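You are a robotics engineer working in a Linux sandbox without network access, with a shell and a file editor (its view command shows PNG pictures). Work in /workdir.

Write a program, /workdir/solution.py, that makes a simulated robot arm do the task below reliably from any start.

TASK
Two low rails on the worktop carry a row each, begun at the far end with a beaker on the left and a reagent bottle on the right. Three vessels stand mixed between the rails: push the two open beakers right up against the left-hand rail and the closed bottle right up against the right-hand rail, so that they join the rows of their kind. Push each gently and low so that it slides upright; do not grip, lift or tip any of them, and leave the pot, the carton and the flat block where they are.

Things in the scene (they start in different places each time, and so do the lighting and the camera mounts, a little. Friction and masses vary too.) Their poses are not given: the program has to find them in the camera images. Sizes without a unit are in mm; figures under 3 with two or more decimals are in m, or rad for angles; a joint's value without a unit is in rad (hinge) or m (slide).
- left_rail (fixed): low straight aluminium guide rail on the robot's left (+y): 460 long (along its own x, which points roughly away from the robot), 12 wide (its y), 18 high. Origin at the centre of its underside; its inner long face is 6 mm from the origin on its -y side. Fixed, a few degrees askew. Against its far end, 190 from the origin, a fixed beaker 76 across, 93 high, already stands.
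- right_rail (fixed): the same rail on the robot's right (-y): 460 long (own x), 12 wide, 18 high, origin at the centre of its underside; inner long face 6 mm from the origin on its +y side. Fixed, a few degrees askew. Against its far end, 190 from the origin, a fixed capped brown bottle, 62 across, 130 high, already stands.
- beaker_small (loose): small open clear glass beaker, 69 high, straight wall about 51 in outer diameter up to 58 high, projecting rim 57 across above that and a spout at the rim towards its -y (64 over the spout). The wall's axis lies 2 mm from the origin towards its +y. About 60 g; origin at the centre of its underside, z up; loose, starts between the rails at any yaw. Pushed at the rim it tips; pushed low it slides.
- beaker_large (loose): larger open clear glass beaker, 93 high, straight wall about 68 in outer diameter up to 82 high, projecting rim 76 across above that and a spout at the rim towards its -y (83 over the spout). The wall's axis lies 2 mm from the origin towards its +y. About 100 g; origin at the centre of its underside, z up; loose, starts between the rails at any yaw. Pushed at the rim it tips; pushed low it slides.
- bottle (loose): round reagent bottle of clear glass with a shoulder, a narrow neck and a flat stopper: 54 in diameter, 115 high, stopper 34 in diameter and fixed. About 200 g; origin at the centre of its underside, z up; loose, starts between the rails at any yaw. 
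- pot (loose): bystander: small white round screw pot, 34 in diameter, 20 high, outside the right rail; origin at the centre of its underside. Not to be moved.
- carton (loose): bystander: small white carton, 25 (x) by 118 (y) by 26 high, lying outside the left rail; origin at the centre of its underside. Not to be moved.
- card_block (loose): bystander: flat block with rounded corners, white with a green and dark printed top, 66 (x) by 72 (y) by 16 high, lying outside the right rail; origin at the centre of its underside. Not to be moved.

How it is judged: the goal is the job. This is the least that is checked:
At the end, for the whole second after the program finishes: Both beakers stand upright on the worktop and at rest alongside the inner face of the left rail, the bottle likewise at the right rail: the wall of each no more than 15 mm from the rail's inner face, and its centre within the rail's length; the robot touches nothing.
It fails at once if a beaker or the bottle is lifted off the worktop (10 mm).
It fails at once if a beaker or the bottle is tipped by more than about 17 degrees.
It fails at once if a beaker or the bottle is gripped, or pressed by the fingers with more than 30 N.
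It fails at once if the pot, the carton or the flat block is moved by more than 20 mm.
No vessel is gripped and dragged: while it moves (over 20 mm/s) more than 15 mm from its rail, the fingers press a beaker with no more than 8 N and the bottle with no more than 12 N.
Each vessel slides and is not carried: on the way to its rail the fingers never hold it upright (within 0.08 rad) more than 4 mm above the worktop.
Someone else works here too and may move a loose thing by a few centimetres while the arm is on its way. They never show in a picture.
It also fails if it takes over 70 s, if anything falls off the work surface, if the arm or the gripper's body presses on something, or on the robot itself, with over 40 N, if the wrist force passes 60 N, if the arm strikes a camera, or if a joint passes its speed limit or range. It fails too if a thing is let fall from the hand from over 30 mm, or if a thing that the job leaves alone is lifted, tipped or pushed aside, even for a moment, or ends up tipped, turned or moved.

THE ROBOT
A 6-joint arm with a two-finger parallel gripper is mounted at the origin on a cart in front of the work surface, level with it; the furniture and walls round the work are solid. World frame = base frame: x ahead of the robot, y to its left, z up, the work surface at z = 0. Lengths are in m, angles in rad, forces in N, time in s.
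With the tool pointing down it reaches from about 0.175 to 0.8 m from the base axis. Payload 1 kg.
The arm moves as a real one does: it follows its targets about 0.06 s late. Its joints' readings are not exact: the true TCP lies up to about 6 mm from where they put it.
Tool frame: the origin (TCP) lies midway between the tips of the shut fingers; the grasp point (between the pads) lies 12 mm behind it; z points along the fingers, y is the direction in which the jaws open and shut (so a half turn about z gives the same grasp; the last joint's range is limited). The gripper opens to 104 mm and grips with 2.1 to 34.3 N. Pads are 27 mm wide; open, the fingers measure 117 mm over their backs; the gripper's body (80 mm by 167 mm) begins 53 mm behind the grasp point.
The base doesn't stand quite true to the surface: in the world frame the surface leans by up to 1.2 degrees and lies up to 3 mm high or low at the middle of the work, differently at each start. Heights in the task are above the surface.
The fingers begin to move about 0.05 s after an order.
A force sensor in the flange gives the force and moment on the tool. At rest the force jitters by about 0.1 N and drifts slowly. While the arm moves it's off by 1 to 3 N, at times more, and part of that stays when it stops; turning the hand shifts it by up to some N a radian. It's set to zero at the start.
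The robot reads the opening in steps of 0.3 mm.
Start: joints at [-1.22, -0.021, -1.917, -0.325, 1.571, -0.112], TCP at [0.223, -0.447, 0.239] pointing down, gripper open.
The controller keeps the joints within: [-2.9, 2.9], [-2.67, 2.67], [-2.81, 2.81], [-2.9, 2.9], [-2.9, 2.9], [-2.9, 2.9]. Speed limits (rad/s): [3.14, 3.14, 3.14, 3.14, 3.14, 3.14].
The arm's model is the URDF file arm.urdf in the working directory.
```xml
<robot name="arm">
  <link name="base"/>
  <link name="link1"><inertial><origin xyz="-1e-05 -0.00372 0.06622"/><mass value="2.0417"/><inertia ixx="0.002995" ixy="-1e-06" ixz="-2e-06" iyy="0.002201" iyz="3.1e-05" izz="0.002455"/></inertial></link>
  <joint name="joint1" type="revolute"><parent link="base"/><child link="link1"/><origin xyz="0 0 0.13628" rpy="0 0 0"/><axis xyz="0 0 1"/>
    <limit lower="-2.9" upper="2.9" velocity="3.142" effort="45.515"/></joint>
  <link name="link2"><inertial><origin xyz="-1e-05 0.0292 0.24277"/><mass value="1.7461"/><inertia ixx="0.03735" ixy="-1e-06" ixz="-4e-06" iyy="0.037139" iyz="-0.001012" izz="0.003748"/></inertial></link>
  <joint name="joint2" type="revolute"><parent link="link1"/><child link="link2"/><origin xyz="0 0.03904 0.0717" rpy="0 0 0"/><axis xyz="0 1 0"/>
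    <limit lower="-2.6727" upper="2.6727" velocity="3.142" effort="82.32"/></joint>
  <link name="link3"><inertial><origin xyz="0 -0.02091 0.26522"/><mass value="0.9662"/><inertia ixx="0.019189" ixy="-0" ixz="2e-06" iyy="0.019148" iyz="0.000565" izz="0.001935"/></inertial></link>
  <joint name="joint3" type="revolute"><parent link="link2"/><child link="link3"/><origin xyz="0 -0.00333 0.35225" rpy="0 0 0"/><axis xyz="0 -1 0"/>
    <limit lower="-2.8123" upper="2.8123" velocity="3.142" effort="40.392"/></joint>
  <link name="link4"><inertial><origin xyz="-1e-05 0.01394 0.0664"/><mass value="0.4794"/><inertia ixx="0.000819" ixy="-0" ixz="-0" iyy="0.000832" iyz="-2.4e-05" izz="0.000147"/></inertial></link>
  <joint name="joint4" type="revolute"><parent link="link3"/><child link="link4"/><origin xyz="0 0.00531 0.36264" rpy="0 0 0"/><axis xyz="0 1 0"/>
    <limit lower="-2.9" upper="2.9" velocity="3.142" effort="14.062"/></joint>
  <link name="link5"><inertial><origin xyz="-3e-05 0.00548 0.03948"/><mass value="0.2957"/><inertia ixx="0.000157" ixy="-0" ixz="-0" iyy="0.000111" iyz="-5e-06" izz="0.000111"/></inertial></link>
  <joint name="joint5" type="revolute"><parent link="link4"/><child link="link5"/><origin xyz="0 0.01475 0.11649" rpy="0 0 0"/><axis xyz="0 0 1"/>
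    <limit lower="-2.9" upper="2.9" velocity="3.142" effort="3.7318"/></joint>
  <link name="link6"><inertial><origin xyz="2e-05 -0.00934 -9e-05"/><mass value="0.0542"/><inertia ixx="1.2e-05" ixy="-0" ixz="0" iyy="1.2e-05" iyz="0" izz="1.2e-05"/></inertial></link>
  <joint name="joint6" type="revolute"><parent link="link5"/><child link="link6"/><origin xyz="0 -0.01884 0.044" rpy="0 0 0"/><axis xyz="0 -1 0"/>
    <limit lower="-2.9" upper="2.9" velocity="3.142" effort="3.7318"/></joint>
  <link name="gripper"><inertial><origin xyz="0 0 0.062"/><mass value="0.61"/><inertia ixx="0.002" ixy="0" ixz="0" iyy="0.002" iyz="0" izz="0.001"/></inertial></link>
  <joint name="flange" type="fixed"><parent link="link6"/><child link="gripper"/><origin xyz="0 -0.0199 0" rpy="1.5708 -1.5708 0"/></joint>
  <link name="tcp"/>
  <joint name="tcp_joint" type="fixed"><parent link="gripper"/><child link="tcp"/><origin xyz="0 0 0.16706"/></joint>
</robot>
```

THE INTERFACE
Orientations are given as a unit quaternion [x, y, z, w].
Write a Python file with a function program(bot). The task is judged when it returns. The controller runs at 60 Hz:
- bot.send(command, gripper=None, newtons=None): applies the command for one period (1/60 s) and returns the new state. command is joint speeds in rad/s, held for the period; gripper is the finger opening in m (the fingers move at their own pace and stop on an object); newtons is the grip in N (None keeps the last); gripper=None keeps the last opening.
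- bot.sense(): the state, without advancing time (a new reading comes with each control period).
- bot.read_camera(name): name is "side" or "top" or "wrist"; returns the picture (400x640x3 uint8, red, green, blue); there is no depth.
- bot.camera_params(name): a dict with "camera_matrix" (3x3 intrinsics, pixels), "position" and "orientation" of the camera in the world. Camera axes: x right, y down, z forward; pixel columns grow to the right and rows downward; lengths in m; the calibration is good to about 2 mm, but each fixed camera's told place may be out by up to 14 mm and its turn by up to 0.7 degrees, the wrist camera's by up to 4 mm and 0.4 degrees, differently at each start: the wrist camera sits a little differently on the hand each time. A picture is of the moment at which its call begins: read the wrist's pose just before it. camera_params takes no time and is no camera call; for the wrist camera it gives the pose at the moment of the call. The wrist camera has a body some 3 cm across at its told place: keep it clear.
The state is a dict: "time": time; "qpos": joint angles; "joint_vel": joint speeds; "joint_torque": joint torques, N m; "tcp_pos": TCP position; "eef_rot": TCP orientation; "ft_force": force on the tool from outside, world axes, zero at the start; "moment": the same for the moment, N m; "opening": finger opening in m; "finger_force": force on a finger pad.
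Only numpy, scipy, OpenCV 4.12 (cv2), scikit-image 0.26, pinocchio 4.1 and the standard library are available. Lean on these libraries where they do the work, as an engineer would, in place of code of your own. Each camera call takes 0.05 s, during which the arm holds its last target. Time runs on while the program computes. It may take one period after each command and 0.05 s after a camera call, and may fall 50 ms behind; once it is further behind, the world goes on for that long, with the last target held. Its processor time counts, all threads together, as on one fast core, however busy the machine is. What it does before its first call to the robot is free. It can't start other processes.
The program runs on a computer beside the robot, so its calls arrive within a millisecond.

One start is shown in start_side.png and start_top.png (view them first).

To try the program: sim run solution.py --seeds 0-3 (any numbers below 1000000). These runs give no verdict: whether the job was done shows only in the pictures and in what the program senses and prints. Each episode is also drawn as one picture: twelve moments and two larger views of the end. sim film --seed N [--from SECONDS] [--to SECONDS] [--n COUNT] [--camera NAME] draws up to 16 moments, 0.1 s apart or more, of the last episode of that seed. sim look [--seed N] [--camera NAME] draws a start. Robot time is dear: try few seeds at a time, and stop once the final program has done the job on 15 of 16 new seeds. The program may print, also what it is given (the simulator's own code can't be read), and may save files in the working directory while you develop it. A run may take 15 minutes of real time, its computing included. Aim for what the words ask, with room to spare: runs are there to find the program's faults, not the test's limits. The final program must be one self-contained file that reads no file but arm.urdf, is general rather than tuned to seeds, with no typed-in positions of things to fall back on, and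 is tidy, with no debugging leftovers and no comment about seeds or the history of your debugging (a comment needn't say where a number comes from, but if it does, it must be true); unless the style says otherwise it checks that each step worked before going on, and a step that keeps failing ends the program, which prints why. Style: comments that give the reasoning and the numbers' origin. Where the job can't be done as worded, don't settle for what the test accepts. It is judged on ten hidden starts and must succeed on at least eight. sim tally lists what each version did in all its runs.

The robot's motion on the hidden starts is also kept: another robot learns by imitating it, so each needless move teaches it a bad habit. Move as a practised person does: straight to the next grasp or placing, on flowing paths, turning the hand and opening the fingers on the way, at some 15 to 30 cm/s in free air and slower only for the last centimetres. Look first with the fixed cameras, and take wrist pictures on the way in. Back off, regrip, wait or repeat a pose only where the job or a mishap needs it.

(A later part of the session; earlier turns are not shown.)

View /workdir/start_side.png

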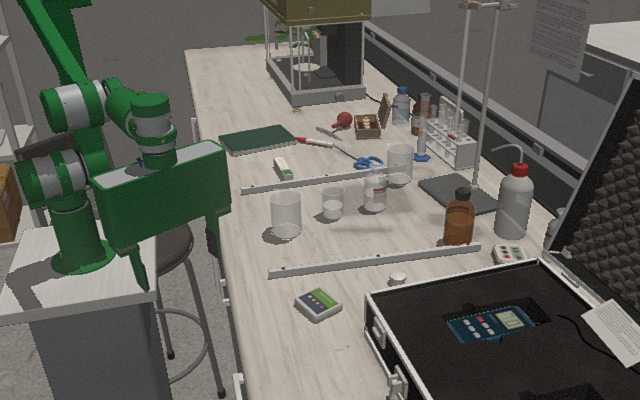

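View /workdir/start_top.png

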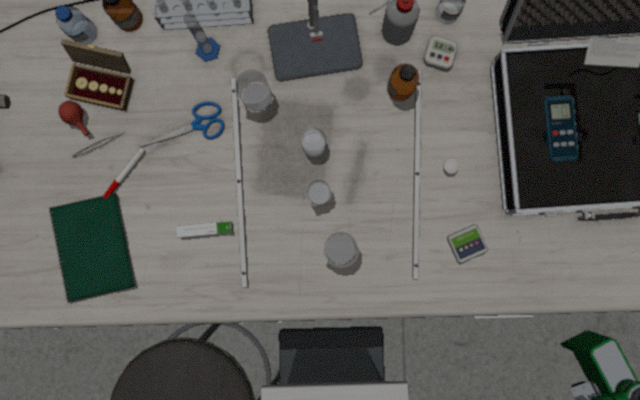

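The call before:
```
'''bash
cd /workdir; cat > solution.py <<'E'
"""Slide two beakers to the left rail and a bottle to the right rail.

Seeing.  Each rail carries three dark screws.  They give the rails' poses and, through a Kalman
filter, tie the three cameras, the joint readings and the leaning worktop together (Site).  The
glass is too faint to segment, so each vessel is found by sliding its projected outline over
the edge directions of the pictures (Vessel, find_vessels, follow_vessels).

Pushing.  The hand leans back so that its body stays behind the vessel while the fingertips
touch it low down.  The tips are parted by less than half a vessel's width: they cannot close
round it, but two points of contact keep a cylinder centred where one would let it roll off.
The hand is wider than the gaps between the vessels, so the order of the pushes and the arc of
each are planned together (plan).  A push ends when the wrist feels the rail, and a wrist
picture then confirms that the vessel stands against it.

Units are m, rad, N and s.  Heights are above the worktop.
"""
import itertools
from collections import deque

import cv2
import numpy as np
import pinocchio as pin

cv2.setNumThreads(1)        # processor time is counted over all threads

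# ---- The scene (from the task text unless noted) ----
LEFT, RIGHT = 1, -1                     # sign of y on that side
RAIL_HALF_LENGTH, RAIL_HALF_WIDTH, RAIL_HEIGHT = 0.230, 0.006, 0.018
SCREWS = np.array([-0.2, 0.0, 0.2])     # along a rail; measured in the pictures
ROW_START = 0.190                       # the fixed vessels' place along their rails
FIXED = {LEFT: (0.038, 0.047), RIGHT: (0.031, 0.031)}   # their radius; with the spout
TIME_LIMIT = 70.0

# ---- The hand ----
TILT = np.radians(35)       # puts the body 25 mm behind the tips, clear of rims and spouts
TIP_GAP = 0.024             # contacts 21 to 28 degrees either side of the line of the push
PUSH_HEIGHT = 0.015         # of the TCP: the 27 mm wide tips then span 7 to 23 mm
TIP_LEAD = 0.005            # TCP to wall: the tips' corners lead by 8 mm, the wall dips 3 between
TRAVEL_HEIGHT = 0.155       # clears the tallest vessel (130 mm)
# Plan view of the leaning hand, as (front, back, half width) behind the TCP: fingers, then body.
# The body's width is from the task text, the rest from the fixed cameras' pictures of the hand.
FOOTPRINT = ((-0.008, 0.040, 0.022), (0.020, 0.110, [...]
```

```text
0 4 large x659  -8> +0 c  3 | small x541  +0>+16 c  4 | bottl x430 -40>-16 c 22 0.031
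0 5 large x554  +8> +8 c  7 | small x680  -8> -8 c  3 | bottl x434 -32>-16 c 26 0.030
0 6 bottl x702 -24> -8 c  1 | large x575  -8>+16 c 10 | small x450 +16> -8 c 26 0.031
0 7 bottl x676 -16> +0 c  3 | large x456 -16>-16 c -5 | small x560 -40> +0 c 25 0.031
0 8 large x424 -16>-16 c 23 | small x652  -8> -8 c-12 | bottl x553 +32> +0 c  7 0.032
0 9 large x560  +0> +0 c  8 | small x691  -8> -8 c  7 | bottl x442 -24>-16 c 23 0.031
0 10 large x430  +8> +8 c 13 | small x676  -8> -8 c  4 | bottl x553  +8> +8 c 16 0.033
0 11 bottl x442  +8>-16 c 11 | small x566 +24>-16 c-15 | large x671  +0> +0 c  5 0.033
0 12 large x672  -8> +0 c -5 | bottl x568 -16>-16 c -2 | small x447 -24> +0 c 79 0.032
0 13 large x552 +16>+16 c 12 | small x684  -8> -8 c  4 | bottl x439 -40> -8 c 28 0.033
0 14 bottl x662  -8> -8 c-18 | large x537  +0>+16 c  4 | small x418 +24>-16 c 29 0.032
0 15 small x430 +32>-16 c  9 | large x548 +16>+16 c 14 | bottl x678  -8> -8 c-13 0.033
0 16 bottl x678  -8> +0 c-26 | large x574  +0>+16 c  3 | small x453 +24> -8 c 25 0.033
0 17 large x698  -8> +0 c -0 | small x562  -8>+16 c  8 | bottl x448 -32> +0 c 27 0.033
0 18 large x447  +8>-16 c  3 | bottl x555 +32>+16 c 14 | small x688  +0> -8 c -6 0.033
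0 19 bottl x682 -24> +0 c  6 | large x548 -16>+16 c -0 | small x436 +24> +0 c 34 0.032
0 20 large x555  +8> +8 c  5 | small x682  -8> -8 c -4 | bottl x439 -24> +0 c 35 0.033
0 21 large x549 +16>+16 c  2 | small x431 +32>-16 c 20 | bottl x668  -8> -8 c -3 0.033
0 22 small x438  +8> +0 c 10 | large x684  -8> +0 c  1 | bottl x558  +0> +0 c  8 0.032
0 23 large x569  +8>+16 c -4 | small x454 +32>-16 c 24 | bottl x703 -32> +0 c 11 0.031
0 24 large x674  -8> +0 c -2 | bottl x563 -16> +8 c 11 | small x435 -32> +0 c 51 0.033
0 25 large x699  -8> +0 c -5 | bottl x574  +0> +0 c -7 | small x459 -24> -8 c 73 0.033
0 26 bottl x680 -16>-16 c-17 | large x550  -8>+16 c  5 | small x431 +24> -8 c 28 0.033
0 27 small x449 +16> +8 c 14 | large x684  -8> +0 c  4 | bottl x566  -8> -8 c 12 0.033
0 28 large x438  +8> +8 c  3 | small x673  -8> -8 c  1 | bottl x553  +8> +8 c 10 0.033
0 29 bottl x434  +8>-16 c  6 | small x556 +32>-16 c  7 | large x674  -8> +8 c -4 0.033
0 30 large x430  +8>-16 c 11 | bottl x547 +16> +8 c 11 | small x669  +0> -8 c  4 0.032
0 31 large x701  -8> +0 c  2 | bottl x582 -16>-16 c 14 | small x448 -24> +0 c 92 0.033
0 32 large x554  +8> +8 c  7 | small x681  +0> -8 c -8 | bottl x428 -16> -8 c 30 0.033
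0 33 large x437  +8>-16 c  2 | small x675  +0> -8 c -7 | bottl x545 +32> +0 c 12 0.032
0 34 large x539  +8> +8 c -9 | small x666  -8> -8 c  4 | bottl x439 -32> -8 c 26 0.031
0 35 large x428 -16>-16 c 25 | small x685 -16> +0 c -9 | bottl x559 +32> +0 c  9 0.032
0 36 large x557  +8> +8 c-16 | small x666  +0> -8 c  0 | bottl x423 -24> +0 c 26 0.031
0 37 large x430  +8> -8 c  5 | small x554  +0> +0 c 11 | bottl x676 -32> +0 c 10 0.032
0 38 small x438  +8> +8 c 15 | large x671 -16> +0 c -2 | bottl x563  -8> +0 c  8 0.033
0 39 bottl x442 +16>-16 c 12 | large x569 +16> -8 c 11 | small x690  -8> -8 c -4 0.033
1 4 large x659  +0> +0 c -0 | small x541  -8> -8 c-25 | bottl x455 -32>-16 c 24 0.033
1 5 bottl x434  +8>-16 c 15 | large x571 +24>-16 c 10 | small x680  -8> -8 c  3 0.032
1 6 bottl x702 -32> +0 c  4 | large x588 -16> +0 c 26 | small x450  +0> +0 c 47 0.032
1 7 bottl x706 -16> +0 c -7 | large x456 -16>-16 c -5 | small x560 -40> +0 c 25 0.033
1 8 large x424 -16>-16 c 23 | small x672  -8> -8 c -1 | bottl x553 +24> +0 c 15 0.032
1 9 large x560  +8> +8 c  3 | small x691  -8> -8 c  7 | bottl x450 -40>-16 c 17 0.033
1 10 large x430  +8> -8 c-15 | bottl x523 +32>+16 c  8 | small x676  -8> -8 c  4 0.032
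1 11 large x671  +0> +0 c  5 | small x541  +0>+16 c -8 | bottl x442 -40> -8 c 25 0.032
1 12 small x447 +16> +8 c  9 | large x672 -16> +0 c -5 | bottl x568  -8> -8 c 11 0.032
1 13 large x552  +8> +8 c -3 | small x671  -8> -8 c  6 | bottl x439 -24>-16 c 26 0.032
1 14 bottl x695 -16> +0 c -5 | large x537  +0>+16 c  4 | small x418 +24>-16 c 29 0.034
1 15 bottl x678 -16>-16 c -0 | large x543  +8>+16 c -5 | small x430 +32>-16 c 23 0.035
1 16 bottl x694 -16> -8 c -8 | large x574  +0>+16 c  3 | small x453 +24> -8 c 25 0.033
1 17 bottl x419  +0>-16 c 26 | small x562  +8> -8 c 10 | large x698  -8> +0 c -0 0.032
1 18 large x477 +32>+16 c-27 | small x688  +0> -8 c -6 | bottl x555  +8> +0 c 17 0.033
1 20 bottl x425  -8> -8 c 12 | large x555  +8>-16 c 11 | small x682  -8> -8 c -4 0.033
1 21 bottl x668 -16>-16 c  4 | small x431 +32>-16 c-19 | large x525  -8> -8 c 35 0.033
1 22 small x430  +8> +0 c 22 | large x684  -8> +0 c  1 | bottl x558  +0> +0 c 10 0.033
1 23 large x569  +0>+16 c -1 | small x454 +32>-16 c 34 | bottl x723 -24> +0 c 10 0.033
1 24 small x435  +8> +8 c 18 | large x699  -8> +8 c -7 | bottl x563  -8> -8 c 17 0.033
1 25 bottl x559  +8> +8 c-16 | small x459 -48> +0 c 51 | large x699  -8> +8 c -4 0.033
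1 26 bottl x680 -16>-16 c-34 | large x572  -8> +0 c 23 | small x431  +0> +0 c 32 0.033
1 27 large x684  -8> +0 c  4 | small x472 +32> +8 c -9 | bottl x566  -8> -8 c 12 0.033
1 28 large x457 +16>+16 c-23 | small x673  -8> -8 c  1 | bottl x553  +8> +8 c 11 0.033
1 30 large x430 +16> +8 c 26 | small x669  -8> -8 c -3 | bottl x570  -8> -8 c 19 0.033
1 31 large x701  -8> +0 c-14 | bottl x603 -32>-16 c 11 | small x448 -24> +0 c 99 0.033
1 32 large x516 +16>+16 c-11 | small x681  +0> -8 c -8 | bottl x428 -48>-16 c 25 0.034
1 33 bottl x545  +0> +0 c  9 | large x401 -48> +0 c 39 | small x675  +0> -8 c -7 0.034
1 34 large x539  +0>+16 c -7 | small x692  -8> +0 c -9 | bottl x439 -32> -8 c 26 0.032
1 35 large x389 -16> -8 c 52 | small x685 -16> +0 c -9 | bottl x559  +0> +0 c 10 0.032
1 36 bottl x398  -8>-16 c 32 | large x557  +8> +8 c-16 | small x666  +0> -8 c  0 0.033
1 37 large x430  +8>-16 c  8 | small x554 -16>-16 c-14 | bottl x641 +32> +0 c -1 0.032
1 38 large x671 -16> +0 c -2 | bottl x563 -16>+16 c-24 | small x471 -32> +0 c 40 0.033
1 39 bottl x451 +16>-16 c -2 | large x569 +16> -8 c 11 | small x690  -8> -8 c -4 0.032
2 4 large x659  +0> +0 c -0 | small x541  +0>-16 c-27 | bottl x469 -40>-16 c 15 0.031
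2 5 bottl x465 +24>-16 c-26 | large x554 +16> +8 c 13 | small x680  -8> -8 c  3 0.032
2 6 bottl x722 -24> -8 c-13 | large x575  -8>+16 c 10 | small x450 +16> -8 c 26 0.032
2 7 bottl x709 -16> +0 c  2 | large x456 -16>-16 c -5 | small x560 -40> +0 c 25 0.032
2 8 large x424 -16>-16 c 23 | small x672  -8> -8 c -2 | bottl x553 +24> +0 c 15 0.032
2 9 small x691  -8> -8 c  7 | large x549  +8> +8 c  2 | bottl x442 -40>-16 c  7 0.032
2 10 large x458 +16> +0 c-14 | bottl x553 +32>+16 c 10 | small x676  -8> -8 c  4 0.033
2 11 bottl x442  +8>-16 c 11 | large x680  +0> +8 c -7 | small x566 +24> -8 c 26 0.032
2 12 large x672  -8> +0 c -5 | bottl x568 -24> +0 c -2 | small x454 -24> +0 c 68 0.033
2 13 large x563 +16>+16 c  5 | small x684  -8> -8 c  4 | bottl x439 -32> -8 c 26 0.033
2 14 bottl x662  -8> -8 c-18 | large x537 -16>+16 c-26 | small x452 +32> -8 c 16 0.033
2 15 bottl x678 -16>-16 c-44 | large x581  +0> +0 c 24 | small x430  +0> +0 c 27 0.032
2 16 bottl x678 -16> -8 c-47 | large x599  -8> +0 c 20 | small x453  +0> +0 c 36 0.032
2 17 bottl x448  +8>-16 c -1 | small x562 +24>-16 c 19 | large x691  -8> +0 c 10 0.033
2 18 large x447 +16> -8 c -1 | bottl x555 +16> +0 c 10 | small x688  +0> -8 c -1 0.032
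2 20 large x555 +16>+16 c -3 | small x682  -8> -8 c -4 | bottl x464 -32> -8 c 28 0.031
2 21 small x431 +32>-16 c -1 | large x536 +16>+16 c  9 | bottl x668  -8> -8 c -3 0.031
2 22 small x438  +8> +0 c 10 | large x673 -16> +0 c  2 | bottl x558  +0> +0 c  8 0.032
2 23 large x536  +0>+16 c-36 | small x454 +32> -8 c 10 | bottl x703 -32> +0 c 17 0.031
2 24 large x674  -8> +0 c -2 | bottl x563 -24>+16 c-13 | small x465 -32> -8 c 26 0.031
2 25 small x459 +16>+16 c-13 | large x677  +0> +8 c -8 | bottl x574 -40> +0 c  6 0.030
2 26 bottl x680 -16>-16 c-17 | large x550  +0>+16 c-14 | small x449 +32>-16 c 22 0.031
2 27 large x684  -8> +0 c-14 | bottl x591 -32>-16 c 12 | small x449 -24> +0 c 83 0.032
2 28 large x438  +8> -8 c  6 | bottl x553 +16> +8 c 10 | small x696  -8> +0 c -9 0.031
2 29 large x674  +0> +8 c -7 | small x544  +8>+16 c  3 | bottl x434 -40> +0 c 29 0.031
2 30 large x430  +8> +0 c 34 | bottl x572 +24>-16 c  8 | small x669  +0> -8 c  4 0.031
2 31 large x701  -8> +0 c-27 | bottl x616 -40>-16 c  4 | small x448 -16> +0 c111 0.030
2 32 large x527 +16>+16 c -3 | small x681  +0> -8 c -8 | bottl x428 -40>-16 c 25 0.031
2 33 large x463 +24>-16 c-15 | small x675  +0> -8 c -7 | bottl x545 +32> +0 c 12 0.031
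2 34 small x691  -8> +0 c-11 | large x539  +0>+16 c -7 | bottl x439 -32> -8 c 26 0.032
2 35 large x428  +8> +0 c 12 | small x651 -16> -8 c-17 | bottl x559  +0> +0 c  9 0.030
2 36 small x666  -8> -8 c -5 | large x533 +16>+16 c  7 | bottl x423 -40>-16 c 14 0.031
2 37 large x454 +16> +0 c-21 | small x554  +0> +0 c  9 | bottl x676 -32> +0 c 10 0.031
2 38 large x671 -16> +0 c -2 | small x468 +24>+16 c-23 | bottl x563  -8> +0 c  8 0.031
2 39 large x569  +8> +8 c -6 | small x690  -8> -8 c -4 | bottl x462 -40>-16 c 15 0.030
3 4 large x673  +0> +0 c -1 | small x541  +0>+16 c  4 | bottl x430 -40>-16 c 22 0.031
3 5 large x554  +8> +8 c  1 | small x680  -8> -8 c  3 | bottl x443 -32> -8 c 33 0.030
3 6 bottl x730 -32> +0 c-15 | large x575  -8>+16 c 10 | small x450 +16> -8 c 26 0.029
3 7 bottl x676 -16> -8 c 21 | small x541 -40>+16 c -7 | large x456  +8> +8 c 52 0.030
3 8 large x424 -16>-16 c  1 | small x652  +0> +0 c 10 | bottl x527 +32> +8 c 18 0.031
3 9 large x560  +0> +8 c 10 | small x709 -16> -8 c -8 | bottl x442 -32>-16 c 17 0.030
3 10 large x430  +8> +8 c 13 | small x689  -8> +0 c -9 | bottl x553  +8> +8 c 16 0.030
3 11 bottl x442  +8>-16 c 11 | large x649  +0> +8 c-36 | small x566 +32> -8 c 17 0.030
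3 12 small x447 +16>+16 c  3 | large x672  +0> +0 c -8 | bottl x568 -48> +0 c  0 0.030
3 13 large x552  +8> +8 c -4 | small x669  -8> -8 c  8 | bottl x439 -24>-16 c 26 0.030
3 14 bottl x696 -16> +0 c -6 | large x537  +0>+16 c  4 | small x418 +24>-16 c 29 0.030
3 15 small x430 +24> -8 c 10 | large x563 +24>+16 c  3 | bottl x678 -16> +0 c-12 0.030
3 16 bottl x678  -8> +0 c-26 | large x574  -8>+16 c-20 | small x478 +32> -8 c 24 0.030
3 17 bottl x448  +0>-16 c 24 | large x698  -8> +0 c-14 | small x590 +24> +0 c 26 0.030
3 18 large x447 +16>-16 c  1 | bottl x555 +32>-16 c -5 | small x651  +8> +8 c 17 0.031
3 20 large x555  +8> +8 c -9 | small x682  -8> -8 c -4 | bottl x458 -32> -8 c 25 0.031
3 21 large x549 +16>+16 c  2 | small x431 +32>-16 c 20 | bottl x689 -40> +8 c -2 0.032
3 22 large x684  -8> +0 c  1 | bottl x571 -16>-16 c 15 | small x438 -24> +0 c 81 0.032
3 23 large x549  +8>+16 c-23 | small x454 +32> -8 c 12 | bottl x703 -32> +0 c 17 0.031
3 24 large x674  -8> +0 c -2 | bottl x563 -24>-16 c 31 | small x409 -24> +0 c106 0.032
3 25 small x459 +16>+16 c 20 | large x699  -8> +8 c-14 | bottl x603 -48> +0 c 10 0.031
3 26 bottl x680 -16>-16 c-17 | large x550  +0>+16 c-16 | small x451 +32>-16 c 21 0.032
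3 27 small x449 +16> +8 c 14 | large x708  -8> +8 c-11 | bottl x566  -8> +0 c 14 0.031
3 28 large x469 +24>+16 c-27 | small x673  -8> -8 c  1 | bottl x553  +8> +8 c 16 0.032
3 29 bottl x434  +0>-16 c 29 | small x580 +24>-16 c-14 | large x674  -8> +8 c -4 0.032
3 30 large x463 +24>+16 c-27 | bottl x547 +16> -8 c 15 | small x669  +0> -8 c  4 0.033
3 31 small x448  +8> +0 c 26 | large x721  -8> +8 c -5 | bottl x582  -8> +0 c 10 0.031
3 32 large x554  +8> +8 c 21 | small x702  -8> +8 c-19 | bottl x428 -16> -8 c 30 0.032
3 33 large x403  +8> +0 c 34 | small x675  +0> +0 c -8 | bottl x545  +0> +0 c 16 0.032
3 34 large x539  +0>+16 c -7 | small x697  -8> +0 c-14 | bottl x439 -32> -8 c 26 0.032
3 35 large x453  +0>-16 c -1 | small x685 -16> +0 c -9 | bottl x559 +32> +0 c  9 0.033
3 36 large x557  +8> +8 c-16 | small x666  +0> -8 c  0 | bottl x443 -24>-16 c 26 0.032
3 37 bottl x656  -8>+16 c-20 | large x430  +0>-16 c  8 | small x554 -32> +0 c 30 0.032
3 38 large x671 -16> +0 c-16 | bottl x585 -32>-16 c  7 | small x438 -16> +0 c106 0.031
3 39 bottl x442  +0>-16 c 27 | large x597 +24> +0 c-16 | small x690  -8> -8 c -4 0.033
4 4 large x680  -8> +8 c -7 | small x541  +0>+16 c  4 | bottl x430 -40>-16 c 22 0.032
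4 5 large x554  +8> +8 c-20 | small x680  -8> -8 c  3 | bottl x463 -48>-16 c 27 0.032
4 6 bottl x702 -24> -8 c  1 | large x575  +0> +0 c 41 | small x414  +0> -8 c 44 0.031
4 7 bottl x710 -16> +0 c-16 | large x456 -16>-16 c -5 | small x560 -40> +0 c 25 0.032
4 8 large x459 -16>-16 c-10 | small x652  -8> -8 c-12 | bottl x553 +32> +0 c  7 0.031
4 9 bottl x442  +0>-16 c 19 | large x588 +16> +0 c-14 | small x691  -8> -8 c  7 0.032
4 10 large x430  +8> +8 c 13 | small x692  -8> +0 c -9 | bottl x553  +8> +8 c 16 0.031
4 11 bottl x467 +24>-16 c -3 | small x566 +24>-16 c-15 | large x671  +0> +0 c  5 0.030
4 12 large x672  +0> +0 c -6 | bottl x568 -24>-16 c 11 | small x426 -24> +0 c 90 0.030
4 13 large x524 +16>+16 c-13 | small x684  -8> -8 c  4 | bottl x439 -48>-16 c 23 0.029
4 14 bottl x662  -8> -8 c-18 | large x537  -8>+16 c-16 | small x439 +32>-16 c 25 0.030
4 15 bottl x678 -16>-16 c-33 | large x578  +0> +0 c 23 | small x430  +0> +0 c 26 0.029
4 16 bottl x678 -16> -8 c-47 | large x604  -8> +0 c 25 | small x453  +0> +0 c 41 0.029
4 17 bottl x425  +0> -8 c 18 | small x562  +8> -8 c 10 | large x698  -8> +0 c -0 0.029
4 18 large x447  +8>-16 c  3 | bottl x555 +32>+16 c 14 | small x714  +0> +0 c-22 0.029
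4 19 bottl x651 -32> +0 c -6 | large x548 -16>+16 c -0 | small x436 +24> +0 c 34 0.029
4 20 large x555 +16>+16 c  1 | small x682  -8> -8 c -4 | bottl x454 -32> -8 c 39 0.030
4 21 large x549 +16>+16 c  2 | small x415 +24>-16 c 22 | bottl x668  -8> -8 c -3 0.030
4 22 small x438 +24>-16 c  8 | bottl x545 +16> +0 c 10 | large x684  -8> +0 c  1 0.030
4 23 large x569  +8>+16 c-27 | small x477 +32> -8 c 10 | bottl x703 -32> +0 c 11 0.031
4 24 large x674  -8> +0 c -2 | bottl x563 -16>+16 c-16 | small x465 -40> -8 c 27 0.032
4 25 small x459  -8> -8 c 12 | bottl x574 +16> +8 c -9 | large x703  -8> +8 c -6 0.032
4 26 large x550  +8> +8 c  1 | small x431 +24>-16 c 31 | bottl x680 -40> +0 c-10 0.031
4 28 large x416  +8> +0 c 27 | small x673  -8> -8 c  1 | bottl x553  +8> +8 c 16 0.031
4 29 bottl x442 +16>-16 c  3 | small x556 +32>-16 c  7 | large x674  -8> +8 c -4 0.031
4 30 large x404  +0> -8 c 33 | bottl x547 +16> -8 c 15 | small x669  +0> -8 c  4 0.030
4 32 bottl x428  -8>-16 c 10 | large x564 +24> -8 c 11 | small x681  +0> -8 c -8 0.030
4 33 large x437  +8>-16 c  2 | small x662  +0> -8 c -0 | bottl x545 +32> +0 c  7 0.030
4 34 large x539  +8> +8 c -9 | small x651  +0>-16 c 11 | bottl x439 -32> -8 c 26 0.030
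4 35 large x428  +0> +0 c 19 | small x707 -16> +0 c-19 | bottl x559  +8> +8 c 23 0.030
4 36 bottl x411  -8> -8 c 19 | large x557  +8> +8 c-16 | small x666  +0> -8 c  0 0.031
4 37 bottl x696 -24> +0 c  4 | large x430  +0>-16 c  8 | small x554 -32> +0 c 30 0.030
4 38 small x472 +24>+16 c-20 | large x671 -16> +0 c -2 | bottl x563  -8> +0 c  9 0.030
4 39 bottl x442 +16>-16 c 12 | large x569 +24> -8 c 20 | small x687  -8> -8 c  3 0.030
5 4 bottl x399  -8>-16 c 23 | large x659  +0> +0 c -0 | small x541 +24> +0 c 28 0.030
5 5 large x554  +8> +8 c-16 | small x680  -8> -8 c  3 | bottl x456 -48>-16 c 11 0.030
5 6 large x583 +16>+16 c  5 | small x450 +32>-16 c 33 | bottl x702  -8> -8 c-11 0.030
5 7 bottl x676  -8> +8 c-31 | large x456  -8> -8 c 15 | small x589 -24> -8 c 25 0.030
5 8 large x424  +8> +8 c 13 | small x652 -16> -8 c -6 | bottl x552  +0> +0 c 12 0.030
5 9 large x553  -8> +0 c  4 | small x691  -8> -8 c  7 | bottl x442 -24>-16 c 25 0.030
5 10 large x430  +8> +8 c 13 | small x659 -16> -8 c  1 | bottl x553  +8> +0 c 12 0.031
5 11 bottl x412  -8>-16 c 31 | small x566 +24>-16 c-15 | large x671  +0> +0 c  5 0.030
5 12 large x672  -8> +0 c-26 | bottl x591 -32>-16 c -2 | small x447 -16> +0 c 89 0.031
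5 13 large x552 +16>+16 c 13 | small x706  -8> +0 c -9 | bottl x439 -40> -8 c 28 0.030
5 14 small x390  -8> -8 c 14 | large x537  +0> +0 c 11 | bottl x662  +0> +0 c-10 0.032
5 15 small x430 +32>-16 c  9 | large x548 +16>+16 c  8 | bottl x680 -40> +8 c  2 0.031
5 16 bottl x678 -24> +0 c-22 | large x578 -16> +8 c 11 | small x453  +8> +0 c 35 0.030
5 17 small x562  +8>-16 c-27 | large x698  -8> +0 c -0 | bottl x481 -24> -8 c 26 0.029
5 18 large x447  +8>-16 c  3 | bottl x555 +32>+16 c 14 | small x717  +0> +0 c-22 0.030
5 20 large x555  +8> +8 c-22 | small x682  -8> -8 c -4 | bottl x469 -48>-16 c 22 0.030
5 21 large x549 +16>+16 c  2 | small x418 +24>-16 c 18 | bottl x668  -8> -8 c -3 0.031
5 22 small x438  +0> -8 c 11 | bottl x558 +16>+16 c 12 | large x707 -16> +8 c-20 0.032
5 23 large x569  +0> +8 c -4 | small x454 +24>-16 c 33 | bottl x690 -32>-16 c 11 0.031
5 24 large x674  -8> +0 c-27 | bottl x592 -40>-16 c  7 | small x435 -16> +0 c 99 0.031
5 25 small x459 +16>+16 c 17 | large x699  -8> +8 c-13 | bottl x600 -48> +0 c 11 0.030
5 26 bottl x680 -24> -8 c-47 | large x586  -8> -8 c 32 | small x431  +0> +0 c 50 0.031
5 28 large x438  +8> +8 c  3 | small x689  -8> +0 c -9 | bottl x553  +8> +8 c 10 0.030
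5 29 bottl x434  +8>-16 c  6 | small x556 +24>-16 c-14 | large x659  +0> +0 c  6 0.030
5 30 large x450 +24>-16 c -5 | bottl x547 +16> +8 c 11 | small x669  +0> -8 c  4 0.030
5 31 large x694  -8> +0 c -1 | bottl x582 -24>-16 c 11 | small x448 -24> +0 c 94 0.030
5 32 large x554  +0> +0 c 12 | small x686  -8> +0 c-11 | bottl x428  -8> -8 c 27 0.030
5 33 large x450 +24>-16 c -4 | small x675  +0> -8 c -7 | bottl x545 +32> +0 c 12 0.030
5 34 large x539  +0> +0 c  2 | small x666  -8> -8 c  4 | bottl x427 -24> +0 c 27 0.030
5 35 large x432  -8> -8 c 17 | small x685 -16> +0 c -9 | bottl x559 +32> +0 c  9 0.030
5 36 small x666  -8> -8 c-17 | large x557  -8>+16 c  8 | bottl x444 -32>-16 c 22 0.030
5 37 large x430  +8>-16 c  8 | small x554 -16>-16 c -1 | bottl x648 +24>+16 c 16 0.030
5 38 large x671  -8> +0 c -1 | bottl x563 -24>-16 c 25 | small x409 -24> +0 c112 0.030
5 39 bottl x454 +24>-16 c 12 | large x569 +16> -8 c 11 | small x690  -8> -8 c -4 0.031
[-26.46475578 -17.37629577  -8.39596122  -3.79721447] [-47.         -27.18367697 -16.06244149  -8.92563471]
```

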